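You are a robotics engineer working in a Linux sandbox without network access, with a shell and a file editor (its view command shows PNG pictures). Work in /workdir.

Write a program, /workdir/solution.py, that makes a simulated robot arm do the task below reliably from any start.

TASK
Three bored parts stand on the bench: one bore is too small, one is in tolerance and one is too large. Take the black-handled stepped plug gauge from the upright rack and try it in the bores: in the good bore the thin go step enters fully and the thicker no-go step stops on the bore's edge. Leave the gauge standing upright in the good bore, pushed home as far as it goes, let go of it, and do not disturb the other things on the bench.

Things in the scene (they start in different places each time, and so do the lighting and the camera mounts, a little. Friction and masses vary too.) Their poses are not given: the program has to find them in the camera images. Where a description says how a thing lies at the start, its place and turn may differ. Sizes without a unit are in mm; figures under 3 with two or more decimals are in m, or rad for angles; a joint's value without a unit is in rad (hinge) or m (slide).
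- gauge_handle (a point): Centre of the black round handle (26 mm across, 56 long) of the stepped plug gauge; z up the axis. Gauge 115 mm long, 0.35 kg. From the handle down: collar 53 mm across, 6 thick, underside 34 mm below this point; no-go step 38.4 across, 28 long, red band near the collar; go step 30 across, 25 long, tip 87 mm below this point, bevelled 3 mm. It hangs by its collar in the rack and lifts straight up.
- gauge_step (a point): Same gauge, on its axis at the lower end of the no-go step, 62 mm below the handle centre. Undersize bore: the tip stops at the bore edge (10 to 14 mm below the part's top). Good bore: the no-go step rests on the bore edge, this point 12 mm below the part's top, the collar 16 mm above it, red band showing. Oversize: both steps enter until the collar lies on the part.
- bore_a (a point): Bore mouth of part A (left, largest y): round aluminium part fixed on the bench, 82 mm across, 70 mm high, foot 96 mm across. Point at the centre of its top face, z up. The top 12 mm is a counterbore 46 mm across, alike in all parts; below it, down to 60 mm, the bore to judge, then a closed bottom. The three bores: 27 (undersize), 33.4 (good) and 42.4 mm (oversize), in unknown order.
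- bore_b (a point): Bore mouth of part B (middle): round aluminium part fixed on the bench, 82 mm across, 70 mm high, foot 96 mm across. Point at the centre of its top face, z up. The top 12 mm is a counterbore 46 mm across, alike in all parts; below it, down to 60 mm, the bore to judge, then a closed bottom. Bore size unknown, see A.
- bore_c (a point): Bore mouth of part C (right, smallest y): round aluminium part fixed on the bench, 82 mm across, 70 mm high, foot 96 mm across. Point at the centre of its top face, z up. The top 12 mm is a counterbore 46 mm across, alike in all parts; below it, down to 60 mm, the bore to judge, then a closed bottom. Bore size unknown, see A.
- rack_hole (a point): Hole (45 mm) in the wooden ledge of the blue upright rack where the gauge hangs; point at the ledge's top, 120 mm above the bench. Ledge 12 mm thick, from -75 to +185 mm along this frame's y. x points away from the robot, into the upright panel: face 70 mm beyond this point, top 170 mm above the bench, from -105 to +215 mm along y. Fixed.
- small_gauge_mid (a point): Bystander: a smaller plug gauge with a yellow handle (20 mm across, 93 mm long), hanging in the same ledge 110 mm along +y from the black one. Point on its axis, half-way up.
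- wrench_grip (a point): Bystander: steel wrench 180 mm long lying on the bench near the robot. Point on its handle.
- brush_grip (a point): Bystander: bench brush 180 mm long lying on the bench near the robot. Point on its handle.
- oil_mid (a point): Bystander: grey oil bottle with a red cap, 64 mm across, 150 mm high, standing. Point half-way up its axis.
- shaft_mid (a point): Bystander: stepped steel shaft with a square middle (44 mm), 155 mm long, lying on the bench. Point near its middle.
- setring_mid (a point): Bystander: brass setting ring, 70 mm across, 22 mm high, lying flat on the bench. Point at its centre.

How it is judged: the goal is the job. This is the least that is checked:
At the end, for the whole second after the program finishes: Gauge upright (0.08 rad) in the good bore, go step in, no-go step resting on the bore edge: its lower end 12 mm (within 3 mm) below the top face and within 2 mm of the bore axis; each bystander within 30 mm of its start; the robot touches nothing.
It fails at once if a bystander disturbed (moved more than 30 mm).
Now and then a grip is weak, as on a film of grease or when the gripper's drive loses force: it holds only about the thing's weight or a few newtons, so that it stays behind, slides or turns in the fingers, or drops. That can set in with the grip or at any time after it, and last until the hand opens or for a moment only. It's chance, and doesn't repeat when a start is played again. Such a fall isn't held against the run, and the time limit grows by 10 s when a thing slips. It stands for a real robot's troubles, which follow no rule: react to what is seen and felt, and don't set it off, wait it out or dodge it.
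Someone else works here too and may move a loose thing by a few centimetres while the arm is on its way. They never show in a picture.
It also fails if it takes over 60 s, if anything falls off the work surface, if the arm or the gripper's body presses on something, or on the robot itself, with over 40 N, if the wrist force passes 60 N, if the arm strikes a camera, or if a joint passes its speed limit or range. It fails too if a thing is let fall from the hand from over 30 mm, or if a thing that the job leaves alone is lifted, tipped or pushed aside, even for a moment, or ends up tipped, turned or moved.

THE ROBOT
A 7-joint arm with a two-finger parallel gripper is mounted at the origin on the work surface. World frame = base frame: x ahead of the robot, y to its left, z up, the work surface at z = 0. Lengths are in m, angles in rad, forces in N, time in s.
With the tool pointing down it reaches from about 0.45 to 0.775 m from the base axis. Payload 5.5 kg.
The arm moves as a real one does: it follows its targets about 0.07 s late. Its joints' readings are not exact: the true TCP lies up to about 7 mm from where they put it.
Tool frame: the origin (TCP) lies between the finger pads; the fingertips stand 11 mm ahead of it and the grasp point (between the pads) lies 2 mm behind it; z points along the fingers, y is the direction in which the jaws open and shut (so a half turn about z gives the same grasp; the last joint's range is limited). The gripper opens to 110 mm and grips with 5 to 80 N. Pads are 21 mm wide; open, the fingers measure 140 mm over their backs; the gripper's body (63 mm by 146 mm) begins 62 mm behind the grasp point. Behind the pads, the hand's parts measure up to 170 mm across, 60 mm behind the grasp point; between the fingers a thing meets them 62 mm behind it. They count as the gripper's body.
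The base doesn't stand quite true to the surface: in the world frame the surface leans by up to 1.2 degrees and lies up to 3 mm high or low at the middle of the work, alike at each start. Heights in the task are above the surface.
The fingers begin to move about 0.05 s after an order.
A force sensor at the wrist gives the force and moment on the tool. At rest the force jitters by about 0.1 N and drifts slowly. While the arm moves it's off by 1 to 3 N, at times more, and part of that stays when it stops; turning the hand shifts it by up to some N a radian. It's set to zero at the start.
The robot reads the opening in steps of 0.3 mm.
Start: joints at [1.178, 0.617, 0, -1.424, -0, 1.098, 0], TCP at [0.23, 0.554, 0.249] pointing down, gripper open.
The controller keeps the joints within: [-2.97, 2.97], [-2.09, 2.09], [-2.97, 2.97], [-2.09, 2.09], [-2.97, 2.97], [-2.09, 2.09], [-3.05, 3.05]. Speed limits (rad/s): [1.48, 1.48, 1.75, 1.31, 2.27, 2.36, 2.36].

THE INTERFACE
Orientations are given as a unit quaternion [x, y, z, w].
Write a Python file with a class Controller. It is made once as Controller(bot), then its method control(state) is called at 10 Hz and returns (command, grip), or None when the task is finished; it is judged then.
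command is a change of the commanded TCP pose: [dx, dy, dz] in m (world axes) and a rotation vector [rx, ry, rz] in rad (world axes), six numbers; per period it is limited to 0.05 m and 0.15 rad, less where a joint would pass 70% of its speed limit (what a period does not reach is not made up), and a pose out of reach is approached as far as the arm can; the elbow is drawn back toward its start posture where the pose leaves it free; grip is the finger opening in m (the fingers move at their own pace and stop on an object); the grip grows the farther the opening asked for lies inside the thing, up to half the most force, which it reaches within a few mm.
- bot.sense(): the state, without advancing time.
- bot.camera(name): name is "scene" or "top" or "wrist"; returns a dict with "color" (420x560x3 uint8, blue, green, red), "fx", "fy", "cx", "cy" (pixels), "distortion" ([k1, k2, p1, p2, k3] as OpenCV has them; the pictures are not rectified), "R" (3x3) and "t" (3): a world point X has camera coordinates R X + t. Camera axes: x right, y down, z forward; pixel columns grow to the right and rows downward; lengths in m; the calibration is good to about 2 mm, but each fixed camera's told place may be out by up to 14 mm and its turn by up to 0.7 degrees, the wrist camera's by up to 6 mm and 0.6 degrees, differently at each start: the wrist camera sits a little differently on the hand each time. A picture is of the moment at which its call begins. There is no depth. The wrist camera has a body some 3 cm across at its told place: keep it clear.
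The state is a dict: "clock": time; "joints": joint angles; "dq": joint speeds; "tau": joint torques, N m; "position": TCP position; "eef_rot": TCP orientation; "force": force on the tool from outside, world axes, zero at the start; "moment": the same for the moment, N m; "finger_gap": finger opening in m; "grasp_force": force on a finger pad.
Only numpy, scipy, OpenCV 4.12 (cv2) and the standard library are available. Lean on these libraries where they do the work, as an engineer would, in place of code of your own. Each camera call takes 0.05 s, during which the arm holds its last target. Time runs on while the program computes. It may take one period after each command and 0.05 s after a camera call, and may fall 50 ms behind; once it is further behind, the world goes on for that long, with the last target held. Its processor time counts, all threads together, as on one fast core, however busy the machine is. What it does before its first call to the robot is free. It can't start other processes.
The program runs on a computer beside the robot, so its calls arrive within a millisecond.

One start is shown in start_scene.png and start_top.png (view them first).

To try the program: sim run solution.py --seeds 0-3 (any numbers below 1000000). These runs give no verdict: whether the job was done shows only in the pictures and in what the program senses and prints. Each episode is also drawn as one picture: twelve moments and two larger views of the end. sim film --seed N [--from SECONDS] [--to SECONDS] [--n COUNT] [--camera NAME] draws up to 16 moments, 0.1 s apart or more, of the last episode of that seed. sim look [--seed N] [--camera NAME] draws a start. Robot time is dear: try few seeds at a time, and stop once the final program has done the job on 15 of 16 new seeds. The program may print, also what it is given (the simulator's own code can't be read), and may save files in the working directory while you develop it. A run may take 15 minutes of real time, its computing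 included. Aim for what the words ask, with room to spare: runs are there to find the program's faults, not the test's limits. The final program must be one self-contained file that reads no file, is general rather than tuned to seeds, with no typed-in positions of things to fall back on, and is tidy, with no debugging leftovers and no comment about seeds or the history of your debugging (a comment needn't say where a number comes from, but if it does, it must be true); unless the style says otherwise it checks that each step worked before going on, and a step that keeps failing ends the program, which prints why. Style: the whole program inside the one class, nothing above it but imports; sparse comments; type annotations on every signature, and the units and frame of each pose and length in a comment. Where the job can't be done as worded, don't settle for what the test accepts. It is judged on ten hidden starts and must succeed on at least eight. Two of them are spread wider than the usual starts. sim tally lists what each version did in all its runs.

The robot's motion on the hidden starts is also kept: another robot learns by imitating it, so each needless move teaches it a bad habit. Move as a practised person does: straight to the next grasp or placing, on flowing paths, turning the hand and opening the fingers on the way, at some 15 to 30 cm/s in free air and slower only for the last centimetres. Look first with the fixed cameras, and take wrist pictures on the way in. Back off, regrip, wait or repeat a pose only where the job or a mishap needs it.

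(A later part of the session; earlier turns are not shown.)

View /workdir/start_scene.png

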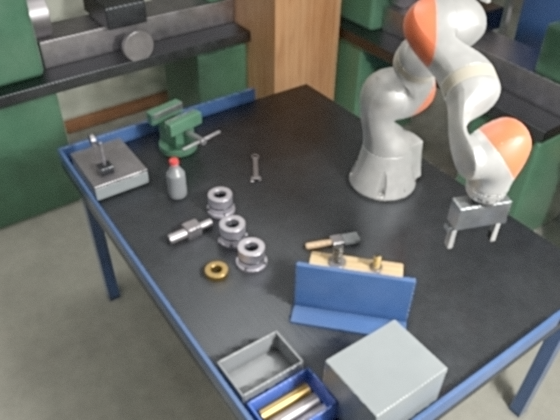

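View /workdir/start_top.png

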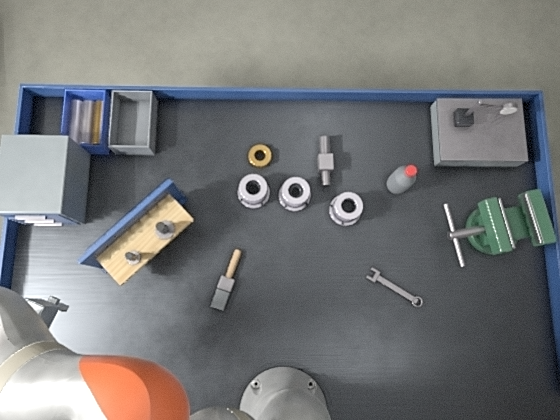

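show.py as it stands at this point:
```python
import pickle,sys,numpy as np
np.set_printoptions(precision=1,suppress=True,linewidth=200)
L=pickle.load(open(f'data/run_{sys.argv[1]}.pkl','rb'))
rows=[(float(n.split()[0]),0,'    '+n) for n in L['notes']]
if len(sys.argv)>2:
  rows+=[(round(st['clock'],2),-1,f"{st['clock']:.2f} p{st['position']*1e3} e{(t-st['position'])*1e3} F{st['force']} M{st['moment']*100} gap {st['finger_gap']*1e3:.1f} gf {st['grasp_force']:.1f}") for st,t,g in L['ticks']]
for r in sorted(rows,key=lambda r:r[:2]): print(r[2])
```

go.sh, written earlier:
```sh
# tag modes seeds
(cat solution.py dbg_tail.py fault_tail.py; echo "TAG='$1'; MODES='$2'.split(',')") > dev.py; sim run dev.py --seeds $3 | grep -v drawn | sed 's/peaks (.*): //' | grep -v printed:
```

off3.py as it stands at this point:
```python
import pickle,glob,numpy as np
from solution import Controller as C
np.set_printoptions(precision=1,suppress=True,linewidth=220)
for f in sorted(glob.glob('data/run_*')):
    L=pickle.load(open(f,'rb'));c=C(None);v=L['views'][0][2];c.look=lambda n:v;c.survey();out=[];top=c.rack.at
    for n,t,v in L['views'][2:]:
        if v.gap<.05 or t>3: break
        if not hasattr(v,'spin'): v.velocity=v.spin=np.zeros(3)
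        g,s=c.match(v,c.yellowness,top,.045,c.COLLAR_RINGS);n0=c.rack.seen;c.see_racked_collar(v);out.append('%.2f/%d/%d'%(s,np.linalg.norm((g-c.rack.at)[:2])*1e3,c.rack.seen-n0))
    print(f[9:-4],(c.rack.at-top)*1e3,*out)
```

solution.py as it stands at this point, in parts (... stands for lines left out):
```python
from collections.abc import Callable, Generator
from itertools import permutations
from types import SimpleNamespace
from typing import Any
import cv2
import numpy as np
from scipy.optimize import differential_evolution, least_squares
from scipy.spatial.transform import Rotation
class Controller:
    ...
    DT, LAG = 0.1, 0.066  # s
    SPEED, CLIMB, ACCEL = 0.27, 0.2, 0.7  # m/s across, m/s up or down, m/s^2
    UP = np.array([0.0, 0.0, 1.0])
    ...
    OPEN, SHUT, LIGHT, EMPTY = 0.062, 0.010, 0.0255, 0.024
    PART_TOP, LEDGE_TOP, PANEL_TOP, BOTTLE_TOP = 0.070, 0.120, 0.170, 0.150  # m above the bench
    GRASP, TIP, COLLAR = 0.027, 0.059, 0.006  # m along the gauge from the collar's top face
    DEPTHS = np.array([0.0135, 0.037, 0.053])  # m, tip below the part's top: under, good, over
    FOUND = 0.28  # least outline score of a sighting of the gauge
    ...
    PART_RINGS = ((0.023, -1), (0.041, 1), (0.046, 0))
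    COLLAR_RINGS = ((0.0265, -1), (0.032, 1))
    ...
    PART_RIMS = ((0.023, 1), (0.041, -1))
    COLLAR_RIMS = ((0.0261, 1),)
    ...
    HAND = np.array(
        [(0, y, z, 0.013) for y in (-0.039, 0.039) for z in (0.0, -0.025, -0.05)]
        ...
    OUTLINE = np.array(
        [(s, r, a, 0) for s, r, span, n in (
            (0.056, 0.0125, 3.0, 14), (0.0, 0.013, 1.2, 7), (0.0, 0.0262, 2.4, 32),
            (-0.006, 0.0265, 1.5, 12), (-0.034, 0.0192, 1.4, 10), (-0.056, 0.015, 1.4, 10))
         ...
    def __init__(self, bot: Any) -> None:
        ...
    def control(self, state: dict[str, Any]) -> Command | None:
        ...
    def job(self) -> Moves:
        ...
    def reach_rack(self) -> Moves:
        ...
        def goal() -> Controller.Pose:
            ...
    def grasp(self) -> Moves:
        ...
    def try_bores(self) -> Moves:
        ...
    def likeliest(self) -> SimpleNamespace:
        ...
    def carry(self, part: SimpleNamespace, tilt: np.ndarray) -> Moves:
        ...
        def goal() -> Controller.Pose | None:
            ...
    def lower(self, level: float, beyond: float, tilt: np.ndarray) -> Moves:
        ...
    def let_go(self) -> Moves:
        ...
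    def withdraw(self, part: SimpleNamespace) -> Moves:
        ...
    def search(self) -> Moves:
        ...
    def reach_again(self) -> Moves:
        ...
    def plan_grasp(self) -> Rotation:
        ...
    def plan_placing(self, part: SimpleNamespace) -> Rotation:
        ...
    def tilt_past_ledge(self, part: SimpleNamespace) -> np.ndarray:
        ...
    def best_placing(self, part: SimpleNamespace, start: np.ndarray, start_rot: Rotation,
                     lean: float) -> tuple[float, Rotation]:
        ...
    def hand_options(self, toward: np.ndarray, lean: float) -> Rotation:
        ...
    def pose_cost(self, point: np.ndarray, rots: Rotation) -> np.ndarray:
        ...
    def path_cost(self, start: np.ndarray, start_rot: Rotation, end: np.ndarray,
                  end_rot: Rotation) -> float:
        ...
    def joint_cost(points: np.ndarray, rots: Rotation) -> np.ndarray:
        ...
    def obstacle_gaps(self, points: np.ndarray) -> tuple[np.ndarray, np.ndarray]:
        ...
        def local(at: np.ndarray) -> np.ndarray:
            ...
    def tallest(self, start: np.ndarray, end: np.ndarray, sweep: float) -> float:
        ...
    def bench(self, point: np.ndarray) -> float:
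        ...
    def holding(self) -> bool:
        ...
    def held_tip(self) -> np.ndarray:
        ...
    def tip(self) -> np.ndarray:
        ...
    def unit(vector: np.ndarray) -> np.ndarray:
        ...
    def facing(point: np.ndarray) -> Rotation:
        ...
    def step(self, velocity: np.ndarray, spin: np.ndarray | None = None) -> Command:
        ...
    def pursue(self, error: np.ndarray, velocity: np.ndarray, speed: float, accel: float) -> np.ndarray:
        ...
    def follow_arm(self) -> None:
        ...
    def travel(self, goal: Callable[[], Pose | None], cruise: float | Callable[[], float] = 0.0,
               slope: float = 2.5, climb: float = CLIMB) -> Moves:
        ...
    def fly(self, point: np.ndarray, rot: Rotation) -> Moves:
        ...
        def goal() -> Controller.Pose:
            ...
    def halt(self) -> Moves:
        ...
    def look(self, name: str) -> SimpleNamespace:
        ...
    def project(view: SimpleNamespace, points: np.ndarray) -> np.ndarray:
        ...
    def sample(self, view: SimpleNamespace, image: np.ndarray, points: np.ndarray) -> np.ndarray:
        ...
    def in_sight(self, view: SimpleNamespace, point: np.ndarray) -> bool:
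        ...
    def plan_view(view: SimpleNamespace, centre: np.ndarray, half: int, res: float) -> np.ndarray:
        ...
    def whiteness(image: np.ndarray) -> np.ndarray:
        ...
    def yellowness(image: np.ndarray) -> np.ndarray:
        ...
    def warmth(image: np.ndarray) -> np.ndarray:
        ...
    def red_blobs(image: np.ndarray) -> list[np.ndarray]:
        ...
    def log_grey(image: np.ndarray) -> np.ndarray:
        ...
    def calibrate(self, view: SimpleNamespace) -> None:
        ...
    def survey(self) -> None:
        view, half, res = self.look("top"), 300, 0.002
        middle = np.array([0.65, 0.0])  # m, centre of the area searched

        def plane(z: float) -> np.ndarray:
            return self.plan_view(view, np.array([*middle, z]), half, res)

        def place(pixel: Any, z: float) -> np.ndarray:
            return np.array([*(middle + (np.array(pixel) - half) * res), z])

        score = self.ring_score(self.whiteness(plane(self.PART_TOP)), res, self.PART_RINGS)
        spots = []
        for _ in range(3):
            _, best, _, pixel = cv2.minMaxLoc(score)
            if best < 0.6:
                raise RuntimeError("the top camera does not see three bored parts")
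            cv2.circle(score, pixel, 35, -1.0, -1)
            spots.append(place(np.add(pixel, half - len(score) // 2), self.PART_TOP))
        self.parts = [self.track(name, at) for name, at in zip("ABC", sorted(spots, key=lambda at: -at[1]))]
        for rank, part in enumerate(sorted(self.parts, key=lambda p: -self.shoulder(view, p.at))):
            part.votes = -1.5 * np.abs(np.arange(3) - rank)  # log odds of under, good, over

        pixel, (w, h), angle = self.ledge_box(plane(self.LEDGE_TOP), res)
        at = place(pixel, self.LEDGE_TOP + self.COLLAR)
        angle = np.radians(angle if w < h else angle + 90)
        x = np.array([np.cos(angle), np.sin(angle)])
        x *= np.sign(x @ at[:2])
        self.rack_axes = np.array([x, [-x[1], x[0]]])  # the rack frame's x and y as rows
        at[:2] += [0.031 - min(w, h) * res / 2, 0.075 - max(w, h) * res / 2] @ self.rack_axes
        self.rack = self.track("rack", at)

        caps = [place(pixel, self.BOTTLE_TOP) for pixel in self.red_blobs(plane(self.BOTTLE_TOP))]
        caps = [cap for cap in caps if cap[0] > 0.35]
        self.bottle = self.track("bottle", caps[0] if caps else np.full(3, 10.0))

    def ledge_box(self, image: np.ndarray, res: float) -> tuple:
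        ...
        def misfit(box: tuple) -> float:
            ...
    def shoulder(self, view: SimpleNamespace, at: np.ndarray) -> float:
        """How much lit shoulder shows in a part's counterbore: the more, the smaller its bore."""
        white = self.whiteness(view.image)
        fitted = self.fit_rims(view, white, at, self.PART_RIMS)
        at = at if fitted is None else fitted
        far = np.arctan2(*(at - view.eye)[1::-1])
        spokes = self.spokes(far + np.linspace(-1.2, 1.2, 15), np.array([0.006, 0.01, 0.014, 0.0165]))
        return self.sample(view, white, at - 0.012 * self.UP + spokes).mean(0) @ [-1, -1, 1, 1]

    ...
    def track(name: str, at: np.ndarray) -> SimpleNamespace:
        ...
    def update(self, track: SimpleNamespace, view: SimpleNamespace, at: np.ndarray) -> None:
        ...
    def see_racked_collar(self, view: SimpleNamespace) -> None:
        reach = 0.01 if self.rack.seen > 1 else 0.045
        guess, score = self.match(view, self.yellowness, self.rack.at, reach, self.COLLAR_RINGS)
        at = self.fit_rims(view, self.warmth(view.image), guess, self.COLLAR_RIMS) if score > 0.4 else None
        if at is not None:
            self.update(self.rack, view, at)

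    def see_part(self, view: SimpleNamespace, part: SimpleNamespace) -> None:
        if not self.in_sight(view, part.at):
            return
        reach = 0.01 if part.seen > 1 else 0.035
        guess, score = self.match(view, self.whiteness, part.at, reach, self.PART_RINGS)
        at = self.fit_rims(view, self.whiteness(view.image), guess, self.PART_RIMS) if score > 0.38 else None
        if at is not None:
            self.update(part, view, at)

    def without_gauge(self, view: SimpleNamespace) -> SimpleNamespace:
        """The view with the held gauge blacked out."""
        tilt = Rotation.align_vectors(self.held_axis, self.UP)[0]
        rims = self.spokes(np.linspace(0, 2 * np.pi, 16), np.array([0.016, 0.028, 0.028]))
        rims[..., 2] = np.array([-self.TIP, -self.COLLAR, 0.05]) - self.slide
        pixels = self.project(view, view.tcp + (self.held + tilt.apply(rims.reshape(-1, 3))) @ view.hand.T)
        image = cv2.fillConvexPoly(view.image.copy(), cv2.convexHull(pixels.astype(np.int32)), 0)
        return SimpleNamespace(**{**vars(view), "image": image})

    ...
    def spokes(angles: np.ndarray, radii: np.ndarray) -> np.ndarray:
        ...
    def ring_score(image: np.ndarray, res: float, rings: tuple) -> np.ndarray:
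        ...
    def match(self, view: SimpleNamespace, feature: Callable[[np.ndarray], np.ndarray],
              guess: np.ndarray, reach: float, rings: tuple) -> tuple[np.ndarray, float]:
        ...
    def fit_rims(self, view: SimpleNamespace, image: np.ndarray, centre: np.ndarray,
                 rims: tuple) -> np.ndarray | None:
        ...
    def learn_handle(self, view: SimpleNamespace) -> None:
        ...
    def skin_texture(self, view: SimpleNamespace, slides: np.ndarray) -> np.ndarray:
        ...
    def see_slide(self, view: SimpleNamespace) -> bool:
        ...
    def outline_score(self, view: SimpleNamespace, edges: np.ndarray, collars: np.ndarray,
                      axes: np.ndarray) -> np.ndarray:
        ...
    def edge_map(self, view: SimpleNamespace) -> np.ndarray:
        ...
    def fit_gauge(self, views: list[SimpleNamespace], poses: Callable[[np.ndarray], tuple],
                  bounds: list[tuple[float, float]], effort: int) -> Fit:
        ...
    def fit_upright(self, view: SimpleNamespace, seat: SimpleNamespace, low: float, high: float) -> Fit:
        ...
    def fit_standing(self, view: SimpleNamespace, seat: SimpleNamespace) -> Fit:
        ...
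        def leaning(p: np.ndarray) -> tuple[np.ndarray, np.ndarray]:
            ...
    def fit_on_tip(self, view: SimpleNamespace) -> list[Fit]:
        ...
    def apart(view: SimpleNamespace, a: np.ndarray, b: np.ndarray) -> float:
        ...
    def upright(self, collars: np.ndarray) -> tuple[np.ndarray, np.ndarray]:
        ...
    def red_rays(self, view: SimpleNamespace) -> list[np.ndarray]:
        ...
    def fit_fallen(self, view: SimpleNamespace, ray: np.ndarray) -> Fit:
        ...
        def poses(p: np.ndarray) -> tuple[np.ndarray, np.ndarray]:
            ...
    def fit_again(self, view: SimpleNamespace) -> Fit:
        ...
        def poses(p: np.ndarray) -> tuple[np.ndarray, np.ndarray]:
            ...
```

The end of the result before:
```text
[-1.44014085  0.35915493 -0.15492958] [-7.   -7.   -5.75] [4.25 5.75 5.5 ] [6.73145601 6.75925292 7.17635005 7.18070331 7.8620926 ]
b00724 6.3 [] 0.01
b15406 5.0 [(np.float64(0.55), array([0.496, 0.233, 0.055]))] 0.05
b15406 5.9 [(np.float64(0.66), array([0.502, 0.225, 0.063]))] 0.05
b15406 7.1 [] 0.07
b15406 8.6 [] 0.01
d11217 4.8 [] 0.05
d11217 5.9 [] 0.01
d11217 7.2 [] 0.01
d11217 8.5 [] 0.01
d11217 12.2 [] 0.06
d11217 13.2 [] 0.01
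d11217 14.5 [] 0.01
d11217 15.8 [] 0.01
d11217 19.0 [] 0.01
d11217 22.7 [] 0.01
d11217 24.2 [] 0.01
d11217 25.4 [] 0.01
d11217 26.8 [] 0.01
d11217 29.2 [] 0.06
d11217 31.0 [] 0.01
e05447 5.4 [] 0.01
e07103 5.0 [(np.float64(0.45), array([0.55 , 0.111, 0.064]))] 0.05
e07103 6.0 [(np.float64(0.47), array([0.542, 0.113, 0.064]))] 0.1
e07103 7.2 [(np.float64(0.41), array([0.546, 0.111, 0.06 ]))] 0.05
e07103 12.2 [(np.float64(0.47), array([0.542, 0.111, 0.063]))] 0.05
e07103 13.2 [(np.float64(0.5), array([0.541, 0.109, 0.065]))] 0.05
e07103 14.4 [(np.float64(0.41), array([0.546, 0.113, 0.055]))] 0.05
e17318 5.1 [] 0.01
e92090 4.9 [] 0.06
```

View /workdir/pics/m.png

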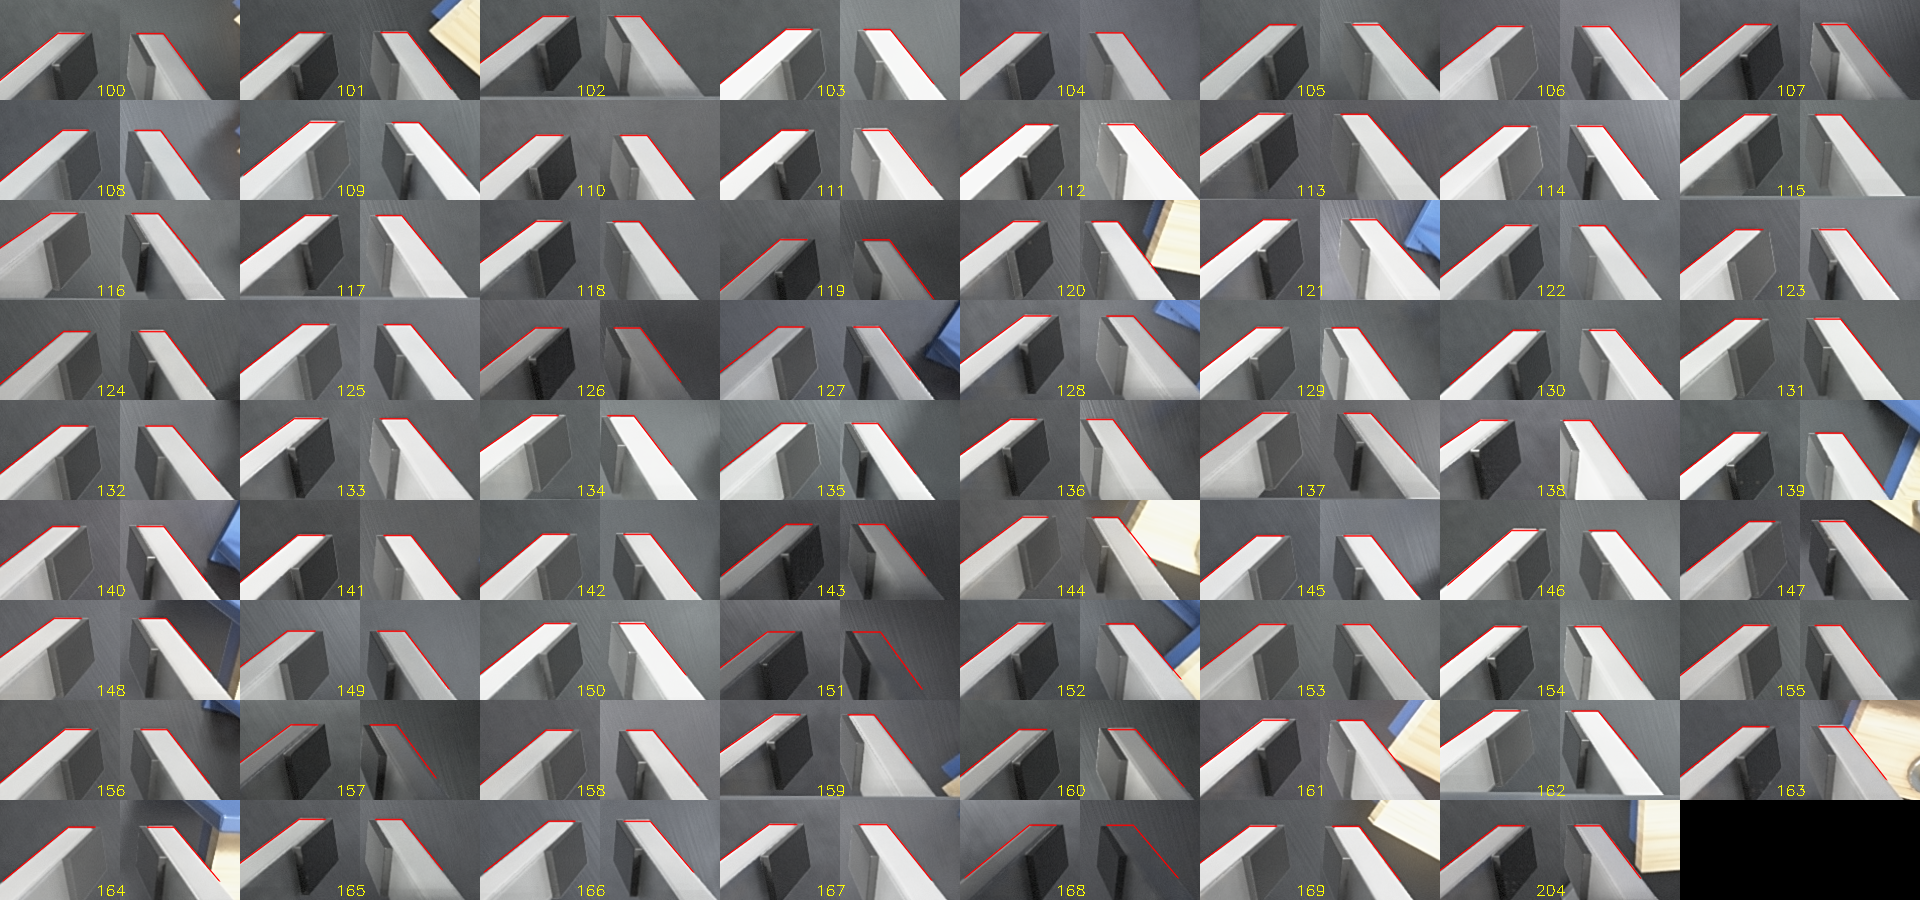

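```bash
cd /workdir; bash go.sh f drop 17; bash go.sh f drop 26; bash go.sh f over 30; bash go.sh f stay 31; for f in $(ls -tr data/run_f*); do r=${f:9:6}; echo == $r; python show.py $r | grep -v -e 'see ' -e 'True 0.0' -e 'True -0.5' -e survey; done
```

```bash
cd /workdir; sed -n 1,440p solution.py; awk 'length>110' solution.py | wc -l; wc -l solution.py
```

```text
seed 17: ran (11.4 s, 0.05 s of it while the program computed)
  {'wrist_N': 23.71, 'joint_speed': 0.33}
    data/run_f11217.pkl
    mode drop
    The gauge is not known to be home: taking it again.
    Part A: the go step stops.
    The gauge stands in the good bore, part B.
1 run
seed 26: ran (16.53 s, 0.38 s of it while the program computed)
  {'wrist_N': 24.27, 'joint_speed': 0.65}
    data/run_f07103.pkl
    mode drop
    The gauge is not known to be home: taking it again.
    The gauge stands in the good bore, part B.
1 run
seed 30: ran (19.14 s, 0.09 s of it while the program computed)
  {'wrist_N': 21.9, 'joint_speed': 0.37}
    data/run_f86118.pkl
    mode over
    Part C: the no-go step enters.
    Part A: the go step stops.
    The gauge stands in the good bore, part B.
1 run
seed 31: ran (10.87 s, 0.17 s of it while the program computed)
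  {'wrist_N': 24.49, 'joint_speed': 0.31}
    data/run_f93279.pkl
    mode stay
    The gauge is not known to be home: taking it again.
    The gauge stands in the good bore, part A.
1 run
== f11217
    4.85 lowered 0.0302 [0.5334 0.1004 0.0721] depth -0.0049 F [ 1.4 -0.4  1.1] (0.008, array([ 0., -0.,  0.]))
    4.95 fit 1 0.444 [0.5353 0.1008 0.114 ] [0. 0. 1.]
    4.95 plan 0.0 [[-0.98, -0.18, -0.0], [-0.18, 0.98, -0.0], [0.0, 0.0, -1.0]]
    4.95 fit 1 0.496 [0.5355 0.1006 0.1144] [0. 0. 1.]
    5.80 lowered 0.03 [0.5362 0.1007 0.0522] depth 0.0147 F [ 0.2  0.7 20.8] (0.008, array([0., 0., 0.]))
    5.80 slide True -2.5
    6.15 slide True -2.5
    6.50 slide True -2.5
    6.85 slide True -2.5
    7.20 slide True -2.5
    7.45 slide True -2.5
    7.70 slide True -2.5
    7.95 slide True -2.5
    9.30 lowered 0.0327 [ 0.4725 -0.19    0.0344] depth 0.0353 F [-0.9  4.8 23.3] (0.008, array([ 0., -0.,  0.]))
    9.30 slide True -5.0
    10.05 fit 1 0.463 [ 0.4717 -0.1902  0.0949] [0. 0. 1.]
== f07103
    3.85 slide False 0.0
    4.10 slide False 0.0
    4.35 fit 1 0.163 [0.4871 0.2275 0.1198] [0. 0. 1.]
    5.07 fit 1 0.184 [0.4866 0.228  0.1197] [0. 0. 1.]
    5.07 fit 1 0.499 [0.5418 0.112  0.062 ] [0. 0. 1.]
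    5.07 plan 0.6 [[0.21, 0.8, 0.56], [0.97, -0.26, 0.0], [0.15, 0.55, -0.83]]
    8.52 fit 2 0.529 [0.5432 0.1112 0.0576] [-0.0057  0.0329  0.9994]
    14.43 lowered 0.0331 [ 0.6406 -0.1523  0.0335] depth 0.0366 F [-1.9 -0.7 24.7] (0.008, array([ 0.,  0., -0.]))
    14.43 slide True -1.0
    15.18 fit 1 0.466 [ 0.64   -0.1536  0.0952] [0. 0. 1.]
== f86118
    3.25 slide True 3.5
    3.40 slide True 3.5
    3.65 slide True 3.5
    3.90 slide True 3.5
    4.15 slide True 3.5
    4.40 slide True 3.5
    4.65 slide True 3.5
    4.90 slide True 3.5
    5.15 slide True 3.5
    5.40 slide True 3.5
    5.65 slide True 3.5
    5.90 slide True 3.5
    6.15 slide True 3.5
    6.40 slide True 3.5
    6.65 slide True 3.5
    6.90 slide True 3.5
    8.55 lowered 0.0365 [ 0.4803 -0.3213  0.0298] depth 0.0437 F [ 0.8  0.2 -3.3] (0.008, array([ 0., -0.,  0.]))
    8.55 slide True 3.5
    8.80 slide True 3.5
    9.05 slide True 3.5
    9.30 slide True 3.5
    9.55 slide True 3.5
    9.80 slide True 3.5
    10.05 slide True 3.5
    10.30 slide True 3.5
    10.55 slide True 3.5
    10.80 slide True 3.5
    11.05 slide True 3.5
    11.30 slide True 3.5
    11.55 slide True 3.5
    11.80 slide True 3.5
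    12.05 slide True 3.5
    12.30 slide True 3.5
    13.15 lowered 0.0315 [0.5928 0.16   0.0489] depth 0.0196 F [-0.9 -0.1 19.2] (0.008, array([ 0.071, -0.002,  0.   ]))
    13.15 slide True -1.5
    13.50 slide True -1.5
    13.85 slide True -1.5
    14.20 slide True -1.5
    14.35 slide True -1.5
    14.60 slide True -1.5
    14.85 slide True -1.5
    15.10 slide True -1.5
    15.35 slide True -1.5
    15.60 slide True -1.5
    16.95 lowered 0.0323 [ 0.5058 -0.0582  0.0322] depth 0.0371 F [-0.6  3.7 20.8] (0.008, array([ 0., -0.,  0.]))
    16.95 slide True -3.5
    17.70 fit 1 0.414 [ 0.5051 -0.0574  0.0944] [0. 0. 1.]
== f93279
    3.51 slide True 28.5
    3.76 slide True 38.0
    3.91 fit 1 0.394 [0.6053 0.2477 0.1211] [0. 0. 1.]
    3.91 fit 1 0.163 [ 0.6002 -0.0115  0.074 ] [0. 0. 1.]
    3.91 plan 0.0 [[-0.93, -0.38, -0.0], [-0.38, 0.93, 0.0], [0.0, 0.0, -1.0]]
    3.91 fit 1 0.379 [0.6065 0.2481 0.1223] [0. 0. 1.]
    8.77 lowered 0.0319 [ 0.595  -0.0216  0.0303] depth 0.0386 F [-3.7  2.4 23.2] (0.008, array([ 0., -0.,  0.]))
    8.77 slide True -2.0
    9.52 fit 1 0.426 [ 0.5954 -0.0221  0.0941] [0. 0. 1.]
```

```text
from collections.abc import Callable, Generator
from itertools import permutations
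from types import SimpleNamespace
from typing import Any

import cv2
import numpy as np
from scipy.optimize import differential_evolution, least_squares
from scipy.spatial.transform import Rotation


class Controller:
    """Tries a stepped plug gauge in the likeliest bore first and leaves it in the good one.

    Lengths are in m, angles in rad and forces in N, in the world frame unless a comment says
    otherwise. The gauge's pose is `collar` (centre of the collar's top face) and `axis` (unit
    vector toward the handle).
    """

    Command = tuple[np.ndarray, float]
    Moves = Generator[Command, None, Any]
    Pose = tuple[np.ndarray, Rotation]  # TCP position (m) and orientation, world frame
    Fit = tuple[float, np.ndarray, np.ndarray]  # outline score, collar (m) and axis, world frame

    DT, LAG = 0.1, 0.066  # s
    SPEED, CLIMB, ACCEL = 0.27, 0.2, 0.7  # m/s across, m/s up or down, m/s^2
    UP = np.array([0.0, 0.0, 1.0])
    # Finger openings, m. LIGHT lets the handle slide before the wrist is overloaded.
    OPEN, SHUT, LIGHT, EMPTY = 0.062, 0.010, 0.0255, 0.024
    PART_TOP, LEDGE_TOP, PANEL_TOP, BOTTLE_TOP = 0.070, 0.120, 0.170, 0.150  # m above the bench
    GRASP, TIP, COLLAR = 0.027, 0.059, 0.006  # m along the gauge from the collar's top face
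    DEPTHS = np.array([0.0135, 0.037, 0.053])  # m, tip below the part's top: under, good, over
    FOUND = 0.28  # least outline score of a sighting of the gauge
    # Radial patterns, (outer radius in m, relative level).
    PART_RINGS = ((0.023, -1), (0.041, 1), (0.046, 0))
    COLLAR_RINGS = ((0.0265, -1), (0.032, 1))
    # Circular edges, (radius in m, sign of the contrast going outward).
    PART_RIMS = ((0.023, 1), (0.041, -1))
    COLLAR_RIMS = ((0.0261, 1),)
    # Spheres around the open hand, its camera and the wrist: x, y, z, radius in m, tool frame.
    HAND = np.array(
        [(0, y, z, 0.013) for y in (-0.039, 0.039) for z in (0.0, -0.025, -0.05)]
        + [(x, y, -0.08, 0.02) for x in (-0.018, 0.018) for y in (-0.068, -0.023, 0.023, 0.068)]
        + [(0, y, -0.12, 0.04) for y in (-0.045, 0.045)]
        + [(-0.074, -0.017, -0.127, 0.03), (0, 0, -0.18, 0.06), (0, 0, -0.273, 0.095)])
    # Points on the gauge's outline: height above the collar (m), radius (m), angle from the
    # side facing the camera (rad), and whether the edge there runs along the axis.
    OUTLINE = np.array(
        [(s, r, a, 0) for s, r, span, n in (
            (0.056, 0.0125, 3.0, 14), (0.0, 0.013, 1.2, 7), (0.0, 0.0262, 2.4, 32),
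            (-0.006, 0.0265, 1.5, 12), (-0.034, 0.0192, 1.4, 10), (-0.056, 0.015, 1.4, 10))
         for a in np.linspace(-span, span, n)]
        + [(s, r, a, 1) for low, high, r, n in (
            (0.005, 0.052, 0.013, 8), (-0.032, -0.009, 0.0192, 5), (-0.054, -0.037, 0.015, 4))
           for s in np.linspace(low, high, n) for a in (-1.5, 1.5)]).T

    def __init__(self, bot: Any) -> None:
        cv2.setNumThreads(1)
        self.bot = bot
        self.maps: dict[str, tuple] = {}
        self.mount = np.zeros(3)  # m, tool frame: the wrist camera's true place less its told one
        self.forces: list[np.ndarray] = []
        self.grip = self.OPEN
        self.velocity, self.spin = np.zeros(3), np.zeros(3)  # m/s and rad/s, as last commanded
        self.lean = 0.0  # rad about tool y, between the fingers and the gauge they hold
        self.script = self.job()

    def control(self, state: dict[str, Any]) -> Command | None:
        self.state = state
        self.tcp, self.hand = np.array(state["position"]), Rotation.from_quat(state["eef_rot"])
        self.forces.append(np.array(state["force"]))
        try:
            return next(self.script, None)
        except RuntimeError as why:
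            print(f"Stopped: {why}.")
            return None

    # The job

    def job(self) -> Moves:
        self.target, self.target_rot = self.tcp, self.hand  # the commanded TCP pose
        self.survey()
        self.calibrate(self.look("wrist"))
        yield from self.reach_rack()
        for _ in range(5):
            part = (yield from self.try_bores()) if (yield from self.grasp()) else None
            yield from self.let_go()
            if part is not None and (yield from self.withdraw(part)):
                print(f"The gauge stands in the good bore, part {part.name}.")
                return
            print("The gauge is not known to be home: taking it again.")
            self.lost_at = self.target
            yield from self.search()
            yield from self.reach_again()
        raise RuntimeError("the gauge keeps slipping from the fingers")

    def reach_rack(self) -> Moves:
        surveyed, rot = self.rack.at, self.facing(self.rack.at)

        def goal() -> Controller.Pose:
            offset = self.tcp - self.rack.at
            if len(self.forces) % 3 == 0 and np.hypot(*offset[:2]) < 0.2 and offset[2] > 0.045:
                self.see_racked_collar(self.look("wrist"))
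            return self.rack.at + (self.GRASP if self.rack.seen > 1 else 0.11) * self.UP, rot

        for _ in range(9):
            yield from self.travel(goal, self.target[2])
            if self.rack.seen > 1:
                break
            yield self.step(np.zeros(3))
        else:
            raise RuntimeError("the wrist camera does not see the gauge in the rack")
        # Most of the top camera's error is common to everything it saw.
        for thing in (*self.parts, self.bottle):
            thing.at[:2] += (self.rack.at - surveyed)[:2]
        self.collar, self.axis, self.seat = self.rack.at, self.UP, self.rack

    def grasp(self) -> Moves:
        """Closes on the handle and returns whether the grip is firm."""
        self.grip = self.SHUT
        for _ in range(6):
            yield self.step(np.zeros(3))
            if self.state["grasp_force"] > 20:
                break
        if self.state["grasp_force"] <= 20 or not self.holding():
            return False
        # The gauge's pose in the tool frame; the jaws have centred it along y.
        self.held = self.hand.inv().apply(self.collar - self.tcp) * [1, 0, 1]
        self.held_axis = self.unit(self.hand.inv().apply(self.axis) * [1, 0, 1])
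        self.slide = 0.0  # m, toward the gauge's tip since the grasp
        self.learn_handle(self.look("wrist"))
        return True

    def try_bores(self) -> Moves:
        """Returns the part in which the gauge is seated, or None if it must be taken again."""
        inside = [p for p in self.parts if p is self.seat and self.axis[2] > 0.999]
        for _ in range(6):
            if inside:
                part, tilt = inside.pop(), np.zeros(3)
            else:
                part = self.likeliest()
                tilt = self.tilt_past_ledge(part)
                if not (yield from self.carry(part, tilt)):
                    return None
            yield from self.lower(part.at[2] - self.DEPTHS[1], 0.008, tilt)
            if not (self.holding() and self.see_slide(self.look("wrist"))):
                return None
            excess = part.at[2] - self.tip()[2] - self.DEPTHS[1]
            if abs(excess) < 0.0055:
                return part
            print(f"Part {part.name}: the {'go step stops' if excess < 0 else 'no-go step enters'}.")
            # A gauge picked up from the bench is less well centred, so its stopping says less.
            part.votes += [0, -2 if self.lean else -3.5, -4] if excess < 0 else [-9, -5, 0]
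            if self.slide < -0.009:
                return None  # the fingertips are about to reach the collar
        raise RuntimeError("the gauge seats in none of the bores")

    def likeliest(self) -> SimpleNamespace:
        order = max(permutations(self.parts),
                    key=lambda parts: sum(p.votes[size] for size, p in enumerate(parts)))
        return order[1]

    def carry(self, part: SimpleNamespace, tilt: np.ndarray) -> Moves:
        """Brings the tip just over a part's bore. Returns False if the gauge must be taken again."""
        self.grip = self.SHUT
        start, start_rot, start_slide, start_level = self.target, self.target_rot, self.slide, self.tip()[2]
        rot = Rotation.from_rotvec(tilt) * self.plan_placing(part)
        stood = self.axis[2] > 0.95 and not self.lean
        sweep = 0.04 if stood else 0.13  # m of room that the gauge needs to either side
        length = self.GRASP + self.TIP
        free = self.tallest(start, start, sweep) + length - 0.005  # TCP z from which it may move across
        cruise = self.tallest(start, part.at, sweep) + length + 0.018
        slope = 4.0 if self.tallest(part.at, part.at, 0.06) > part.at[2] + 0.02 else 1.2
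        hover = part.at + 0.07 * self.UP  # where the tip goes until the wrist camera has seen the part
        ticks, lifting, weak = -1, True, False

        def goal() -> Controller.Pose | None:
            nonlocal ticks, lifting, weak
            ticks += 1
            if ticks and not self.holding():
                return None
            watchful = self.slide > 0.002 or np.hypot(*(part.at - self.tcp)[:2]) < 0.06
            if ticks and ticks % (2 if watchful else 3) == 0:
                view = self.look("wrist")
                if not self.see_slide(view) and stood:
                    return None
                self.see_part(self.without_gauge(view), part)
            if lifting and stood and ticks > 2:
                if weak := self.slide - start_slide > 0.004 or self.state["grasp_force"] < 12:
                    return None
            lifting = lifting and self.target[2] < free + self.slide
            if lifting:
                return np.array([*start[:2], cruise + self.slide]), start_rot
            return (part.at + 0.007 * self.UP if part.seen else hover) - rot.apply(self.held_tip()), rot

        for _ in range(4):
            if (yield from self.travel(goal, lambda: cruise + self.slide, slope)):
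                if part.seen:
                    return True
                hover = hover + rot.apply([0.03, 0, 0]) * [1, 1, 0]
                continue
            yield from self.halt()
            seen = self.see_slide(self.look("wrist"))
            if not self.holding():
                return False
            if lifting and stood and (weak or not seen):
                yield from self.lower(start_level, 0.0, np.zeros(3))
                return False
        raise RuntimeError(f"the wrist camera cannot follow both the gauge and part {part.name}")

    def lower(self, level: float, beyond: float, tilt: np.ndarray) -> Moves:
        """Lowers the tip until it stops on something or is beyond (m) past level (world z, m).

        The rotation vector tilt is taken out on the last centimetre.
        """
        rest = np.median(self.forces[-8:], axis=0)
        pressed, unrighted = 0, 3
        for _ in range(70):
            left = self.tip()[2] + (self.target - self.tcp)[2] - level
            if left < 0.033 or self.lean or tilt.any():
                self.grip = self.LIGHT
            push = self.forces[-1] - rest
            pressed = pressed + 1 if push[2] > 6 else 0
            sideways = np.hypot(*push[:2])
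            guided = sideways > 3 + 0.25 * max(push[2], 0)
            if left < 0.001 - beyond or pressed >= (6 if guided else 2) or not self.holding():
                return
            speed = min(np.interp(left, [0.004, 0.01, 0.03, 0.045], [0.018, 0.04, 0.04, 0.06]),
                        (left + beyond) / self.DT)
            if pressed or (left < 0.026 and self.state["grasp_force"] > 30):
                speed = -0.01 if push[2] > 35 else 0.0
            # Give way to a sideways push, so that the bevel leads the tip into the bore.
            give = self.unit(push[:2]) * min(0.0007 * sideways, 0.008) * guided
            spin = np.zeros(3)
            if left < 0.009 and unrighted and tilt.any():
                spin, speed, unrighted = -tilt / (3 * self.DT), min(speed, 0.012), unrighted - 1
            yield self.step(np.array([*give, -speed]) + np.cross(spin, self.tcp - self.tip()), spin)

    def let_go(self) -> Moves:
        self.grip = self.OPEN
        for _ in range(10):
            yield self.step(np.zeros(3))
            if self.state["finger_gap"] > 0.032:
                return
        raise RuntimeError("the fingers do not open")

    def withdraw(self, part: SimpleNamespace) -> Moves:
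        """Rises clear of the handle and returns whether the gauge is seen seated in the part."""
        above, rot = self.target + 0.065 * self.UP, self.target_rot
        yield from self.travel(lambda: (above, rot))
        height = self.TIP - self.DEPTHS[1]
        return self.fit_upright(self.look("wrist"), part, height - 0.005, height + 0.005)[0] > 0.25

    # Taking the gauge again after a slip

    def search(self) -> Moves:
        """Finds the gauge with the wrist camera, from where the hand is if it can."""
        here = np.array([*self.lost_at[:2], 0.27])
        bearing = np.arctan2(here[1], here[0])
        lookouts = [None, here] + [
            np.array([radius * np.cos(bearing + turn), radius * np.sin(bearing + turn), 0.27])
            for radius, turn in ((0.43, 0.0), (0.43, -0.5), (0.65, -0.4), (0.65, 0.3), (0.43, 0.5))]
        for spot in lookouts:
            if spot is not None:
                yield from self.fly(spot, self.facing(spot))
            self.last_view = view = self.look("wrist")
            for part in self.parts:
                self.see_part(view, part)
            fits = [(*self.fit_standing(view, seat), seat) for seat in (self.rack, *self.parts)]
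            if spot is not None:
                fits += [(*self.fit_fallen(view, ray), None) for ray in self.red_rays(view)]
                fits += [(*fit, None) for fit in self.fit_on_tip(view)]
            score, self.collar, self.axis, self.seat = max(fits, key=lambda fit: fit[0])
            if score > self.FOUND:
                return
        raise RuntimeError("the gauge was dropped and is nowhere in sight")

    def reach_again(self) -> Moves:
        """Brings the open fingers round the handle, however the gauge stands or lies."""
        for _ in range(4):
            rot = self.plan_grasp()
            handle = self.collar + self.GRASP * self.axis
            if np.hypot(*(handle - self.target)[:2]) > 0.012 or (rot * self.target_rot.inv()).magnitude() > 0.3:
                yield from self.fly(handle + 0.055 * self.UP, rot)
            view = self.look("wrist")
            score, collar, axis = self.fit_standing(view, self.seat) if self.seat else self.fit_again(view)
            if score < self.FOUND:
                yield from self.search()
                continue
            still = np.linalg.norm(collar - self.collar) < 0.012 and axis @ self.axis > 0.98
            rot = Rotation.align_vectors(axis, self.axis)[0] * rot
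            self.collar, self.axis, self.last_view = collar, axis, view
            if still:
                yield from self.travel(lambda: (collar + self.GRASP * axis, rot), climb=0.1)
                return
        raise RuntimeError("the dropped gauge cannot be located well enough to grasp")

    def plan_grasp(self) -> Rotation:
        """Chooses a hand orientation that suits both the gauge as it lies and the bore."""
        handle = self.collar + self.GRASP * self.axis
        tilt = Rotation.align_vectors(self.axis, self.UP)[0]
        options = []
        for lean in (0.0, 0.6) if self.axis[2] > 0.85 else (0.6, 0.8, 1.0, 1.2, 1.4, -0.8, -1.1, -1.4):
            # Spun about the gauge's axis, starting from level jaws if the gauge is lying.
            rots = tilt * self.hand_options(self.axis if lean else handle, lean)
            jaws = np.abs(rots.apply([0, 1, 0])[:, 2])
            cost = self.pose_cost(handle, rots) + 5 * jaws + abs(lean) + (lean < 0)
            for i in np.argsort(cost)[:3]:
                onward = self.best_placing(self.likeliest(), handle, rots[i], lean)[0]
                way = self.path_cost(self.target, self.target_rot, handle, rots[i])
                options.append((cost[i] + way + onward, lean, rots[i]))
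        cost, self.lean, rot = min(options, key=lambda option: option[0])
        if cost > 25:
            raise RuntimeError("the dropped gauge lies where the hand cannot take it safely")
        return rot

    def plan_placing(self, part: SimpleNamespace) -> Rotation:
        """The hand's orientation that holds the gauge upright over a part."""
        rot = self.best_placing(part, self.target, self.target_rot, self.lean)[1]
        return Rotation.align_vectors(self.UP, rot.apply(self.held_axis))[0] * rot

    def tilt_past_ledge(self, part: SimpleNamespace) -> np.ndarray:
        """The rotation vector that leans the collar clear of the ledge, if that is in its way."""
        gaps = self.obstacle_gaps(part.at + 0.001 * np.array([[0, 0, 0], [1, 0, 0], [0, 1, 0]]))[0][:, 0]
        away = self.unit(np.array([*(gaps[1:] - gaps[0]), 0]))
        return np.cross(self.UP, away) * np.clip((0.031 - gaps[0]) / (self.TIP - self.COLLAR), 0, 0.12)

    def best_placing(self, part: SimpleNamespace, start: np.ndarray, start_rot: Rotation,
                     lean: float) -> tuple[float, Rotation]:
        seated = part.at + (self.GRASP + self.TIP - self.DEPTHS[1] - 0.008) * self.UP
        rots = self.hand_options(part.at, lean)
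        cost = self.pose_cost(seated, rots) + 0.25 * (rots * start_rot.inv()).magnitude()
        return min(((cost[i] + self.path_cost(start, start_rot, seated, rots[i]), rots[i])
                    for i in np.argsort(cost)[:5]), key=lambda option: option[0])

    def hand_options(self, toward: np.ndarray, lean: float) -> Rotation:
        """Hand orientations all round an upright gauge."""
        spins = Rotation.from_euler("z", np.linspace(0, 2 * np.pi, 24, endpoint=False))
        return spins * self.facing(toward) * Rotation.from_euler("y", lean)

    def pose_cost(self, point: np.ndarray, rots: Rotation) -> np.ndarray:
        """Penalty for nearing an obstacle or a joint's limit with the TCP at point."""
        centres = point + np.einsum("nij,kj->nki", rots.as_matrix(), self.HAND[:, :3])
        beside, tops = self.obstacle_gaps(centres)
        room = np.hypot(beside, np.maximum(centres[..., 2:] - tops, 0)).min(2)
        room = (np.minimum(room, centres[..., 2] - self.bench(point)) - self.HAND[:, 3]).min(1)
        crowding = 150 * np.maximum(0.015 - room, 0) + 30 * (room < 0.003)
        return crowding + self.joint_cost(point, rots) + 0.3 * (rots * self.facing(point).inv()).magnitude()

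    def path_cost(self, start: np.ndarray, start_rot: Rotation, end: np.ndarray,
                  end_rot: Rotation) -> float:
        share = np.linspace(0, 1, 14)[1:, None]
        rots = Rotation.from_rotvec(share * (end_rot * start_rot.inv()).as_rotvec()) * start_rot
        points = start + share * (end - start)
        points[:, 2] = 0.24
        return 0.5 * self.joint_cost(points, rots).max()

    @staticmethod
    def joint_cost(points: np.ndarray, rots: Rotation) -> np.ndarray:
        """Penalty for joints near a limit or a straight wrist, with the elbow upright."""
        shoulder, upper, fore, tool = 0.36, 0.42, 0.40, 0.273  # m, link lengths
        x, y, z = (points - rots.apply([0, 0, tool]) - [0, 0, shoulder]).T
        bend = np.arccos(np.clip((x * x + y * y + z * z - upper**2 - fore**2) / (2 * upper * fore), -1, 1))
        pitch = np.arctan2(np.hypot(x, y), z) + np.arctan2(upper * np.sin(bend), fore + upper * np.cos(bend))
        wrist = (Rotation.from_euler("yz", np.column_stack([pitch, np.arctan2(y, x)])).inv() * rots).as_matrix()
        q5 = np.arctan2(wrist[:, 1, 2], wrist[:, 0, 2])
        q6 = np.arccos(np.clip(wrist[:, 2, 2], -1, 1))
        q7 = np.arctan2(wrist[:, 2, 1], -wrist[:, 2, 0])
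        margin = np.min([3 * (2.09 - bend), bend - 0.4, 2.4 - np.abs(q5), q6 - 0.2, 2.05 - q6,
                         2.85 - np.abs(q7)], axis=0)
        return 8 * np.maximum(0.3 - margin, 0) + 40 * (margin < 0)

    # What is known of the bench and of the gauge in the hand

    def obstacle_gaps(self, points: np.ndarray) -> tuple[np.ndarray, np.ndarray]:
        """Level distances (m) from points to each tall thing, the ledge first, and their tops' z."""
        def local(at: np.ndarray) -> np.ndarray:
            return (at - self.rack.at)[..., :2] @ self.rack_axes.T

        # Rounded boxes in the rack's frame: centre x, y, half sizes x, y, radius; top in world z.
        floor = self.rack.at[2] - self.COLLAR - self.LEDGE_TOP
        boxes = np.array([
            (0.0195, 0.055, 0.0505, 0.13, 0, floor + self.LEDGE_TOP),
            (0.077, 0.055, 0.007, 0.16, 0, floor + self.PANEL_TOP),
            (0, 0.11, 0, 0, 0.015, floor + 0.175),  # the small gauge
            (*local(self.bottle.at), 0, 0, 0.05, self.BOTTLE_TOP),
            *((*local(p.at), 0, 0, 0.043, p.at[2]) for p in self.parts)])
        outside = np.maximum(np.abs(local(points)[..., None, :] - boxes[:, :2]) - boxes[:, 2:4], 0)
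        return np.maximum(np.linalg.norm(outside, axis=-1) - boxes[:, 4], 0), boxes[:, 5]

    def tallest(self, start: np.ndarray, end: np.ndarray, sweep: float) -> float:
        """World z (m) of the highest thing within sweep (m) of a straight way."""
        gaps, tops = self.obstacle_gaps(np.linspace(start, end, 40))
        return tops[gaps.min(0) < sweep].max(initial=self.PART_TOP)

    def bench(self, point: np.ndarray) -> float:
        """World z (m) of the bench near a point."""
        return min(self.parts, key=lambda p: np.hypot(*(p.at - point)[:2])).at[2] - self.PART_TOP

    def holding(self) -> bool:
        return self.state["grasp_force"] > 0.5 and self.EMPTY < self.state["finger_gap"] < 0.03

    def held_tip(self) -> np.ndarray:
        """The gauge's tip, m, tool frame."""
        return self.held - (self.TIP + self.slide) * self.held_axis

    def tip(self) -> np.ndarray:
        return self.tcp + self.hand.apply(self.held_tip())

    # Motion

    @staticmethod
    def unit(vector: np.ndarray) -> np.ndarray:
        return vector / np.maximum(np.linalg.norm(vector, axis=-1, keepdims=True), 1e-9)

    @staticmethod
    def facing(point: np.ndarray) -> Rotation:
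        """Fingers down, camera on the side away from the base."""
        return Rotation.from_euler("yz", [np.pi, np.arctan2(point[1], point[0])])

    def step(self, velocity: np.ndarray, spin: np.ndarray | None = None) -> Command:
        self.velocity, self.spin = velocity, np.zeros(3) if spin is None else spin
        self.target = self.target + self.velocity * self.DT
        self.target_rot = Rotation.from_rotvec(self.spin * self.DT) * self.target_rot
        return np.concatenate([self.velocity, self.spin]) * self.DT, self.grip

    def pursue(self, error: np.ndarray, velocity: np.ndarray, speed: float, accel: float) -> np.ndarray:
        """The next velocity toward a goal, able to stop there within the limits."""
        distance, kick = np.linalg.norm(error), accel * self.DT
        pace = min(speed, distance / self.DT, np.sqrt(kick**2 / 4 + 1.6 * accel * distance) - 0.4 * kick)
        change = self.unit(error) * pace - velocity
        return velocity + self.unit(change) * min(np.linalg.norm(change), kick)

    def follow_arm(self) -> None:
        """Forgets the part of the last command that the arm's limits cut off."""
        missed = self.tcp - self.target + self.LAG * self.velocity
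        if np.linalg.norm(missed) > 0.001 + 0.006 * np.linalg.norm(self.velocity):
            self.target = self.target + 0.8 * missed
        unturned = (self.hand * self.target_rot.inv()).as_rotvec() + self.LAG * self.spin
        if np.linalg.norm(unturned) > 0.006 + 0.01 * np.linalg.norm(self.spin):
5
881 solution.py
```

```bash
cd /workdir; python - <<'E'
s=open('solution.py').read()
def rep(a,b):
    global s
    assert s.count(a)==1,a
    s=s.replace(a,b)
rep('''        if at is not None:
            self.update(part, view, at)
''','''        if at is not None:
            self.update(part, view, at)
            if score > 0.75:
                self.size_up(view, part, at)

    def size_up(self, view: SimpleNamespace, part: SimpleNamespace, at: np.ndarray) -> None:
        """Notes at which bore's radius the dark bore gives way to the lit shoulder."""
        radii = np.add.outer(self.BORE_RADII, [-0.0015, -0.0008, 0.0008, 0.0015]).ravel()
        levels = self.shoulder_profile(view, at, 0.7, radii).reshape(3, 4)
        if levels.min() > 0:
            rise = np.maximum(levels @ [-0.5, -0.5, 0.5, 0.5], 0) + 2
            part.looks.append(2 * np.log(rise / rise.max()))
''')
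rep('''        white = self.whiteness(view.image)
        fitted = self.fit_rims(view, white, at, self.PART_RIMS)
        at = at if fitted is None else fitted
        far = np.arctan2(*(at - view.eye)[1::-1])
        spokes = self.spokes(far + np.linspace(-1.2, 1.2, 15), np.array([0.006, 0.01, 0.014, 0.0165]))
        return self.sample(view, white, at - 0.012 * self.UP + spokes).mean(0) @ [-1, -1, 1, 1]
''','''        fitted = self.fit_rims(view, self.whiteness(view.image), at, self.PART_RIMS)
        radii = np.array([0.006, 0.01, 0.014, 0.0165])
        return self.shoulder_profile(view, at if fitted is None else fitted, 1.2, radii) @ [-1, -1, 1, 1]

    def shoulder_profile(self, view: SimpleNamespace, at: np.ndarray, span: float,
                         radii: np.ndarray) -> np.ndarray:
        """Brightness at radii (m) on the counterbore's floor, within span (rad) of its far side."""
        far = np.arctan2(*(at - view.eye)[1::-1])
        points = at - 0.012 * self.UP + self.spokes(far + np.linspace(-span, span, 15), radii)
        return self.sample(view, self.whiteness(view.image), points).mean(0)
''')
rep("# log odds of under, good, over\n","# log odds of under, good, over\n            part.looks = []  # the same from each wrist picture\n")
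rep('''        order = max(permutations(self.parts),
                    key=lambda parts: sum(p.votes[size] for size, p in enumerate(parts)))
        return order[1]
''','''        odds = np.array([p.votes + (np.mean(p.looks, axis=0) if p.looks else 0) for p in self.parts])
        _, good, _ = max(permutations(range(3)), key=lambda order: odds[order, range(3)].sum())
        return self.parts[good]
''')
rep("    FOUND =","    BORE_RADII = (0.0135, 0.0167, 0.0212)  # m: under, good, over\n    FOUND =")
rep('''                    return None
            yield from self.lower(part''','''                    return None
                if self.likeliest() is not part:
                    continue
            yield from self.lower(part''')
rep("        for _ in range(6):\n            if inside:","        for _ in range(8):\n            if inside:")
rep("[0, -2 if self.lean else -3.5, -4] if excess < 0 else [-9, -5, 0]","[0, -3 if self.lean else -6, -9] if excess < 0 else [-18, -15, 0]")
rep('''        """Brings the tip just over a part's bore. Returns False if the gauge must be taken again."""''','''        """Brings the tip just over a part's bore, unless another turns out likelier on the way.

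        Returns False if the gauge must be taken again.
        """''')
rep('''start_rot
            return (part.at + 0.007''','''start_rot
            if self.likeliest() is not part:
                return None
            return (part.at + 0.007''')
rep('''                continue
            yield from self.halt()
''','''                continue
            if not lifting and self.holding() and self.likeliest() is not part:
                return True
            yield from self.halt()
''')
rep('''        lookouts = [None, here] + [
            np.array([radius * np.cos(bearing + turn), radius * np.sin(bearing + turn), 0.27])
            for''','''        # Where the hand is, then above that, then round about: radius (m) and turn about the base.
        lookouts = [None, here] + [
            np.array([radius * np.cos(bearing + turn), radius * np.sin(bearing + turn), here[2]])
            for''')
rep('''            if np.hypot(*(handle - self.target)[:2]) > 0.012 or (rot * self.target_rot.inv()).magnitude() > 0.3:''','''            turn = (rot * self.target_rot.inv()).magnitude()
            if np.hypot(*(handle - self.target)[:2]) > 0.012 or turn > 0.3:''')
open('solution.py','w').write(s)
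E
cat > off5.py <<'E'
import pickle,glob,numpy as np
from solution import Controller as C
np.set_printoptions(precision=0,suppress=True,linewidth=220)
for f in sorted(glob.glob('data/run_*')):
    L=pickle.load(open(f,'rb'));c=C(None);v=L['views'][0][2];c.look=lambda n:v;c.survey();top=c.rack.at;g0=c.likeliest().name
    c.held=np.array([0,0,.027]);c.held_axis=np.array([0,0,-1.]);c.slide=0;first=1
    for n,t,v in L['views'][2:]:
        if not hasattr(v,'spin'): v.velocity=v.spin=np.zeros(3)
        if v.gap>.05 and first: c.see_racked_collar(v);continue
        if first:
            first=0
            for p in c.parts: p.at[:2]+=(c.rack.at-top)[:2]
        if not .024<v.gap<.027: break
        w=c.without_gauge(v)
        for p in c.parts: c.see_part(w,p)
    print(f[9:-4],g0,c.likeliest().name,*['UGO'[p.votes.argmax()]+':'+''.join('ugo'[l.argmax()] for l in p.looks)+(str(np.mean(p.looks,0)) if p.looks else '') for p in c.parts])
E
python off5.py
```

```text
01012 C C O:oooooo[-5. -5.  0.] U:uuuuuuuu[ 0. -5. -6.] G:ggg[-5.  0. -7.]
04334 A A G:ggggg[-5.  0. -6.] O:oooo[-4. -4.  0.] U:
09652 A A G:gggg[-5.  0. -7.] U: O:
11430 B B U:u[ 0. -1. -5.] G:ggg[-4.  0. -6.] O:
15350 B B O:oooo[-4. -5.  0.] G:g[-5.  0. -7.] U:
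68403 C C U:uuuuuuuu[ 0. -5. -5.] O:ooo[-4. -4.  0.] G:ggg[-4.  0. -6.]
73706 C C U: O:ooooooo[-4. -4.  0.] G:ggg[-5.  0. -7.]
76403 C C O:ooo[-5. -5.  0.] U: G:
80548 C C O:oooo[-2. -2.  0.] U: G:
87748 B B O:ooo[-6. -6.  0.] G: U:
92240 A A G:gggggg[-4.  0. -6.] U:uuuu[ 0. -7. -7.] O:
93346 B B U:u[ 0. -6. -6.] G:gggg[-4.  0. -6.] O:
a07851 B B O:ogoo[-3. -2. -1.] G:gg[-6.  0. -6.] U:uu[ 0. -7. -7.]
a12116 B B U:uu[ 0. -6. -4.] G:gg[-6.  0. -6.] O:oo[-5. -6.  0.]
a89742 C C U: O:goo[-4. -3. -0.] G:uu[ 0. -2. -2.]
a93193 A A G:gg[-6.  0. -7.] O: U:
b00724 A A G:gg[-3.  0. -5.] U: O:
b15406 A A G:gu[-1. -2. -3.] U: O:
b82946 A A G:ggg[-7.  0. -7.] O: U:
c09452 B B O:oo[-5. -6.  0.] G: U:
c10537 B B U: G: O:
c76897 C C U:uu[ 0. -7. -7.] O: G:
c83079 A A G:gggggg[-3.  0. -4.] U:uuuuuuuuuuuu[ 0. -7. -6.] O:ooooo[-5. -5.  0.]
c96067 B B O:oo[-4. -5.  0.] G: U:uuuuuu[ 0. -7. -7.]
c99547 B B O:o[-5. -5.  0.] G:ggg[-4.  0. -6.] U:
d11217 A A G: U: O:
d83079 A A G: U:uuuu[ 0. -7. -6.] O:
d85052 A A G:gg[-5.  0. -6.] U:uuu[ 0. -6. -6.] O:
d96067 B B O:ooo[-5. -5.  0.] G: U:uuuuuuuu[ 0. -7. -7.]
e05447 C C O:oo[-4. -2.  0.] U: G:
e07103 B B U: G: O:
e11217 A B G:uuu[ 0. -7. -7.] U: O:
e17318 B B U:uuu[ 0. -5. -4.] G: O:
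e92090 B B O:o[-4. -4.  0.] G: U:
f07103 B B U: G: O:
f11217 A B G:uuu[ 0. -7. -7.] U: O:
f86118 A A G:ouuuu[-0. -3. -2.] U:uuuggugg[-0. -1. -4.] O:oooogoo[-3. -1. -0.]
f93279 A A G: O: U:
```

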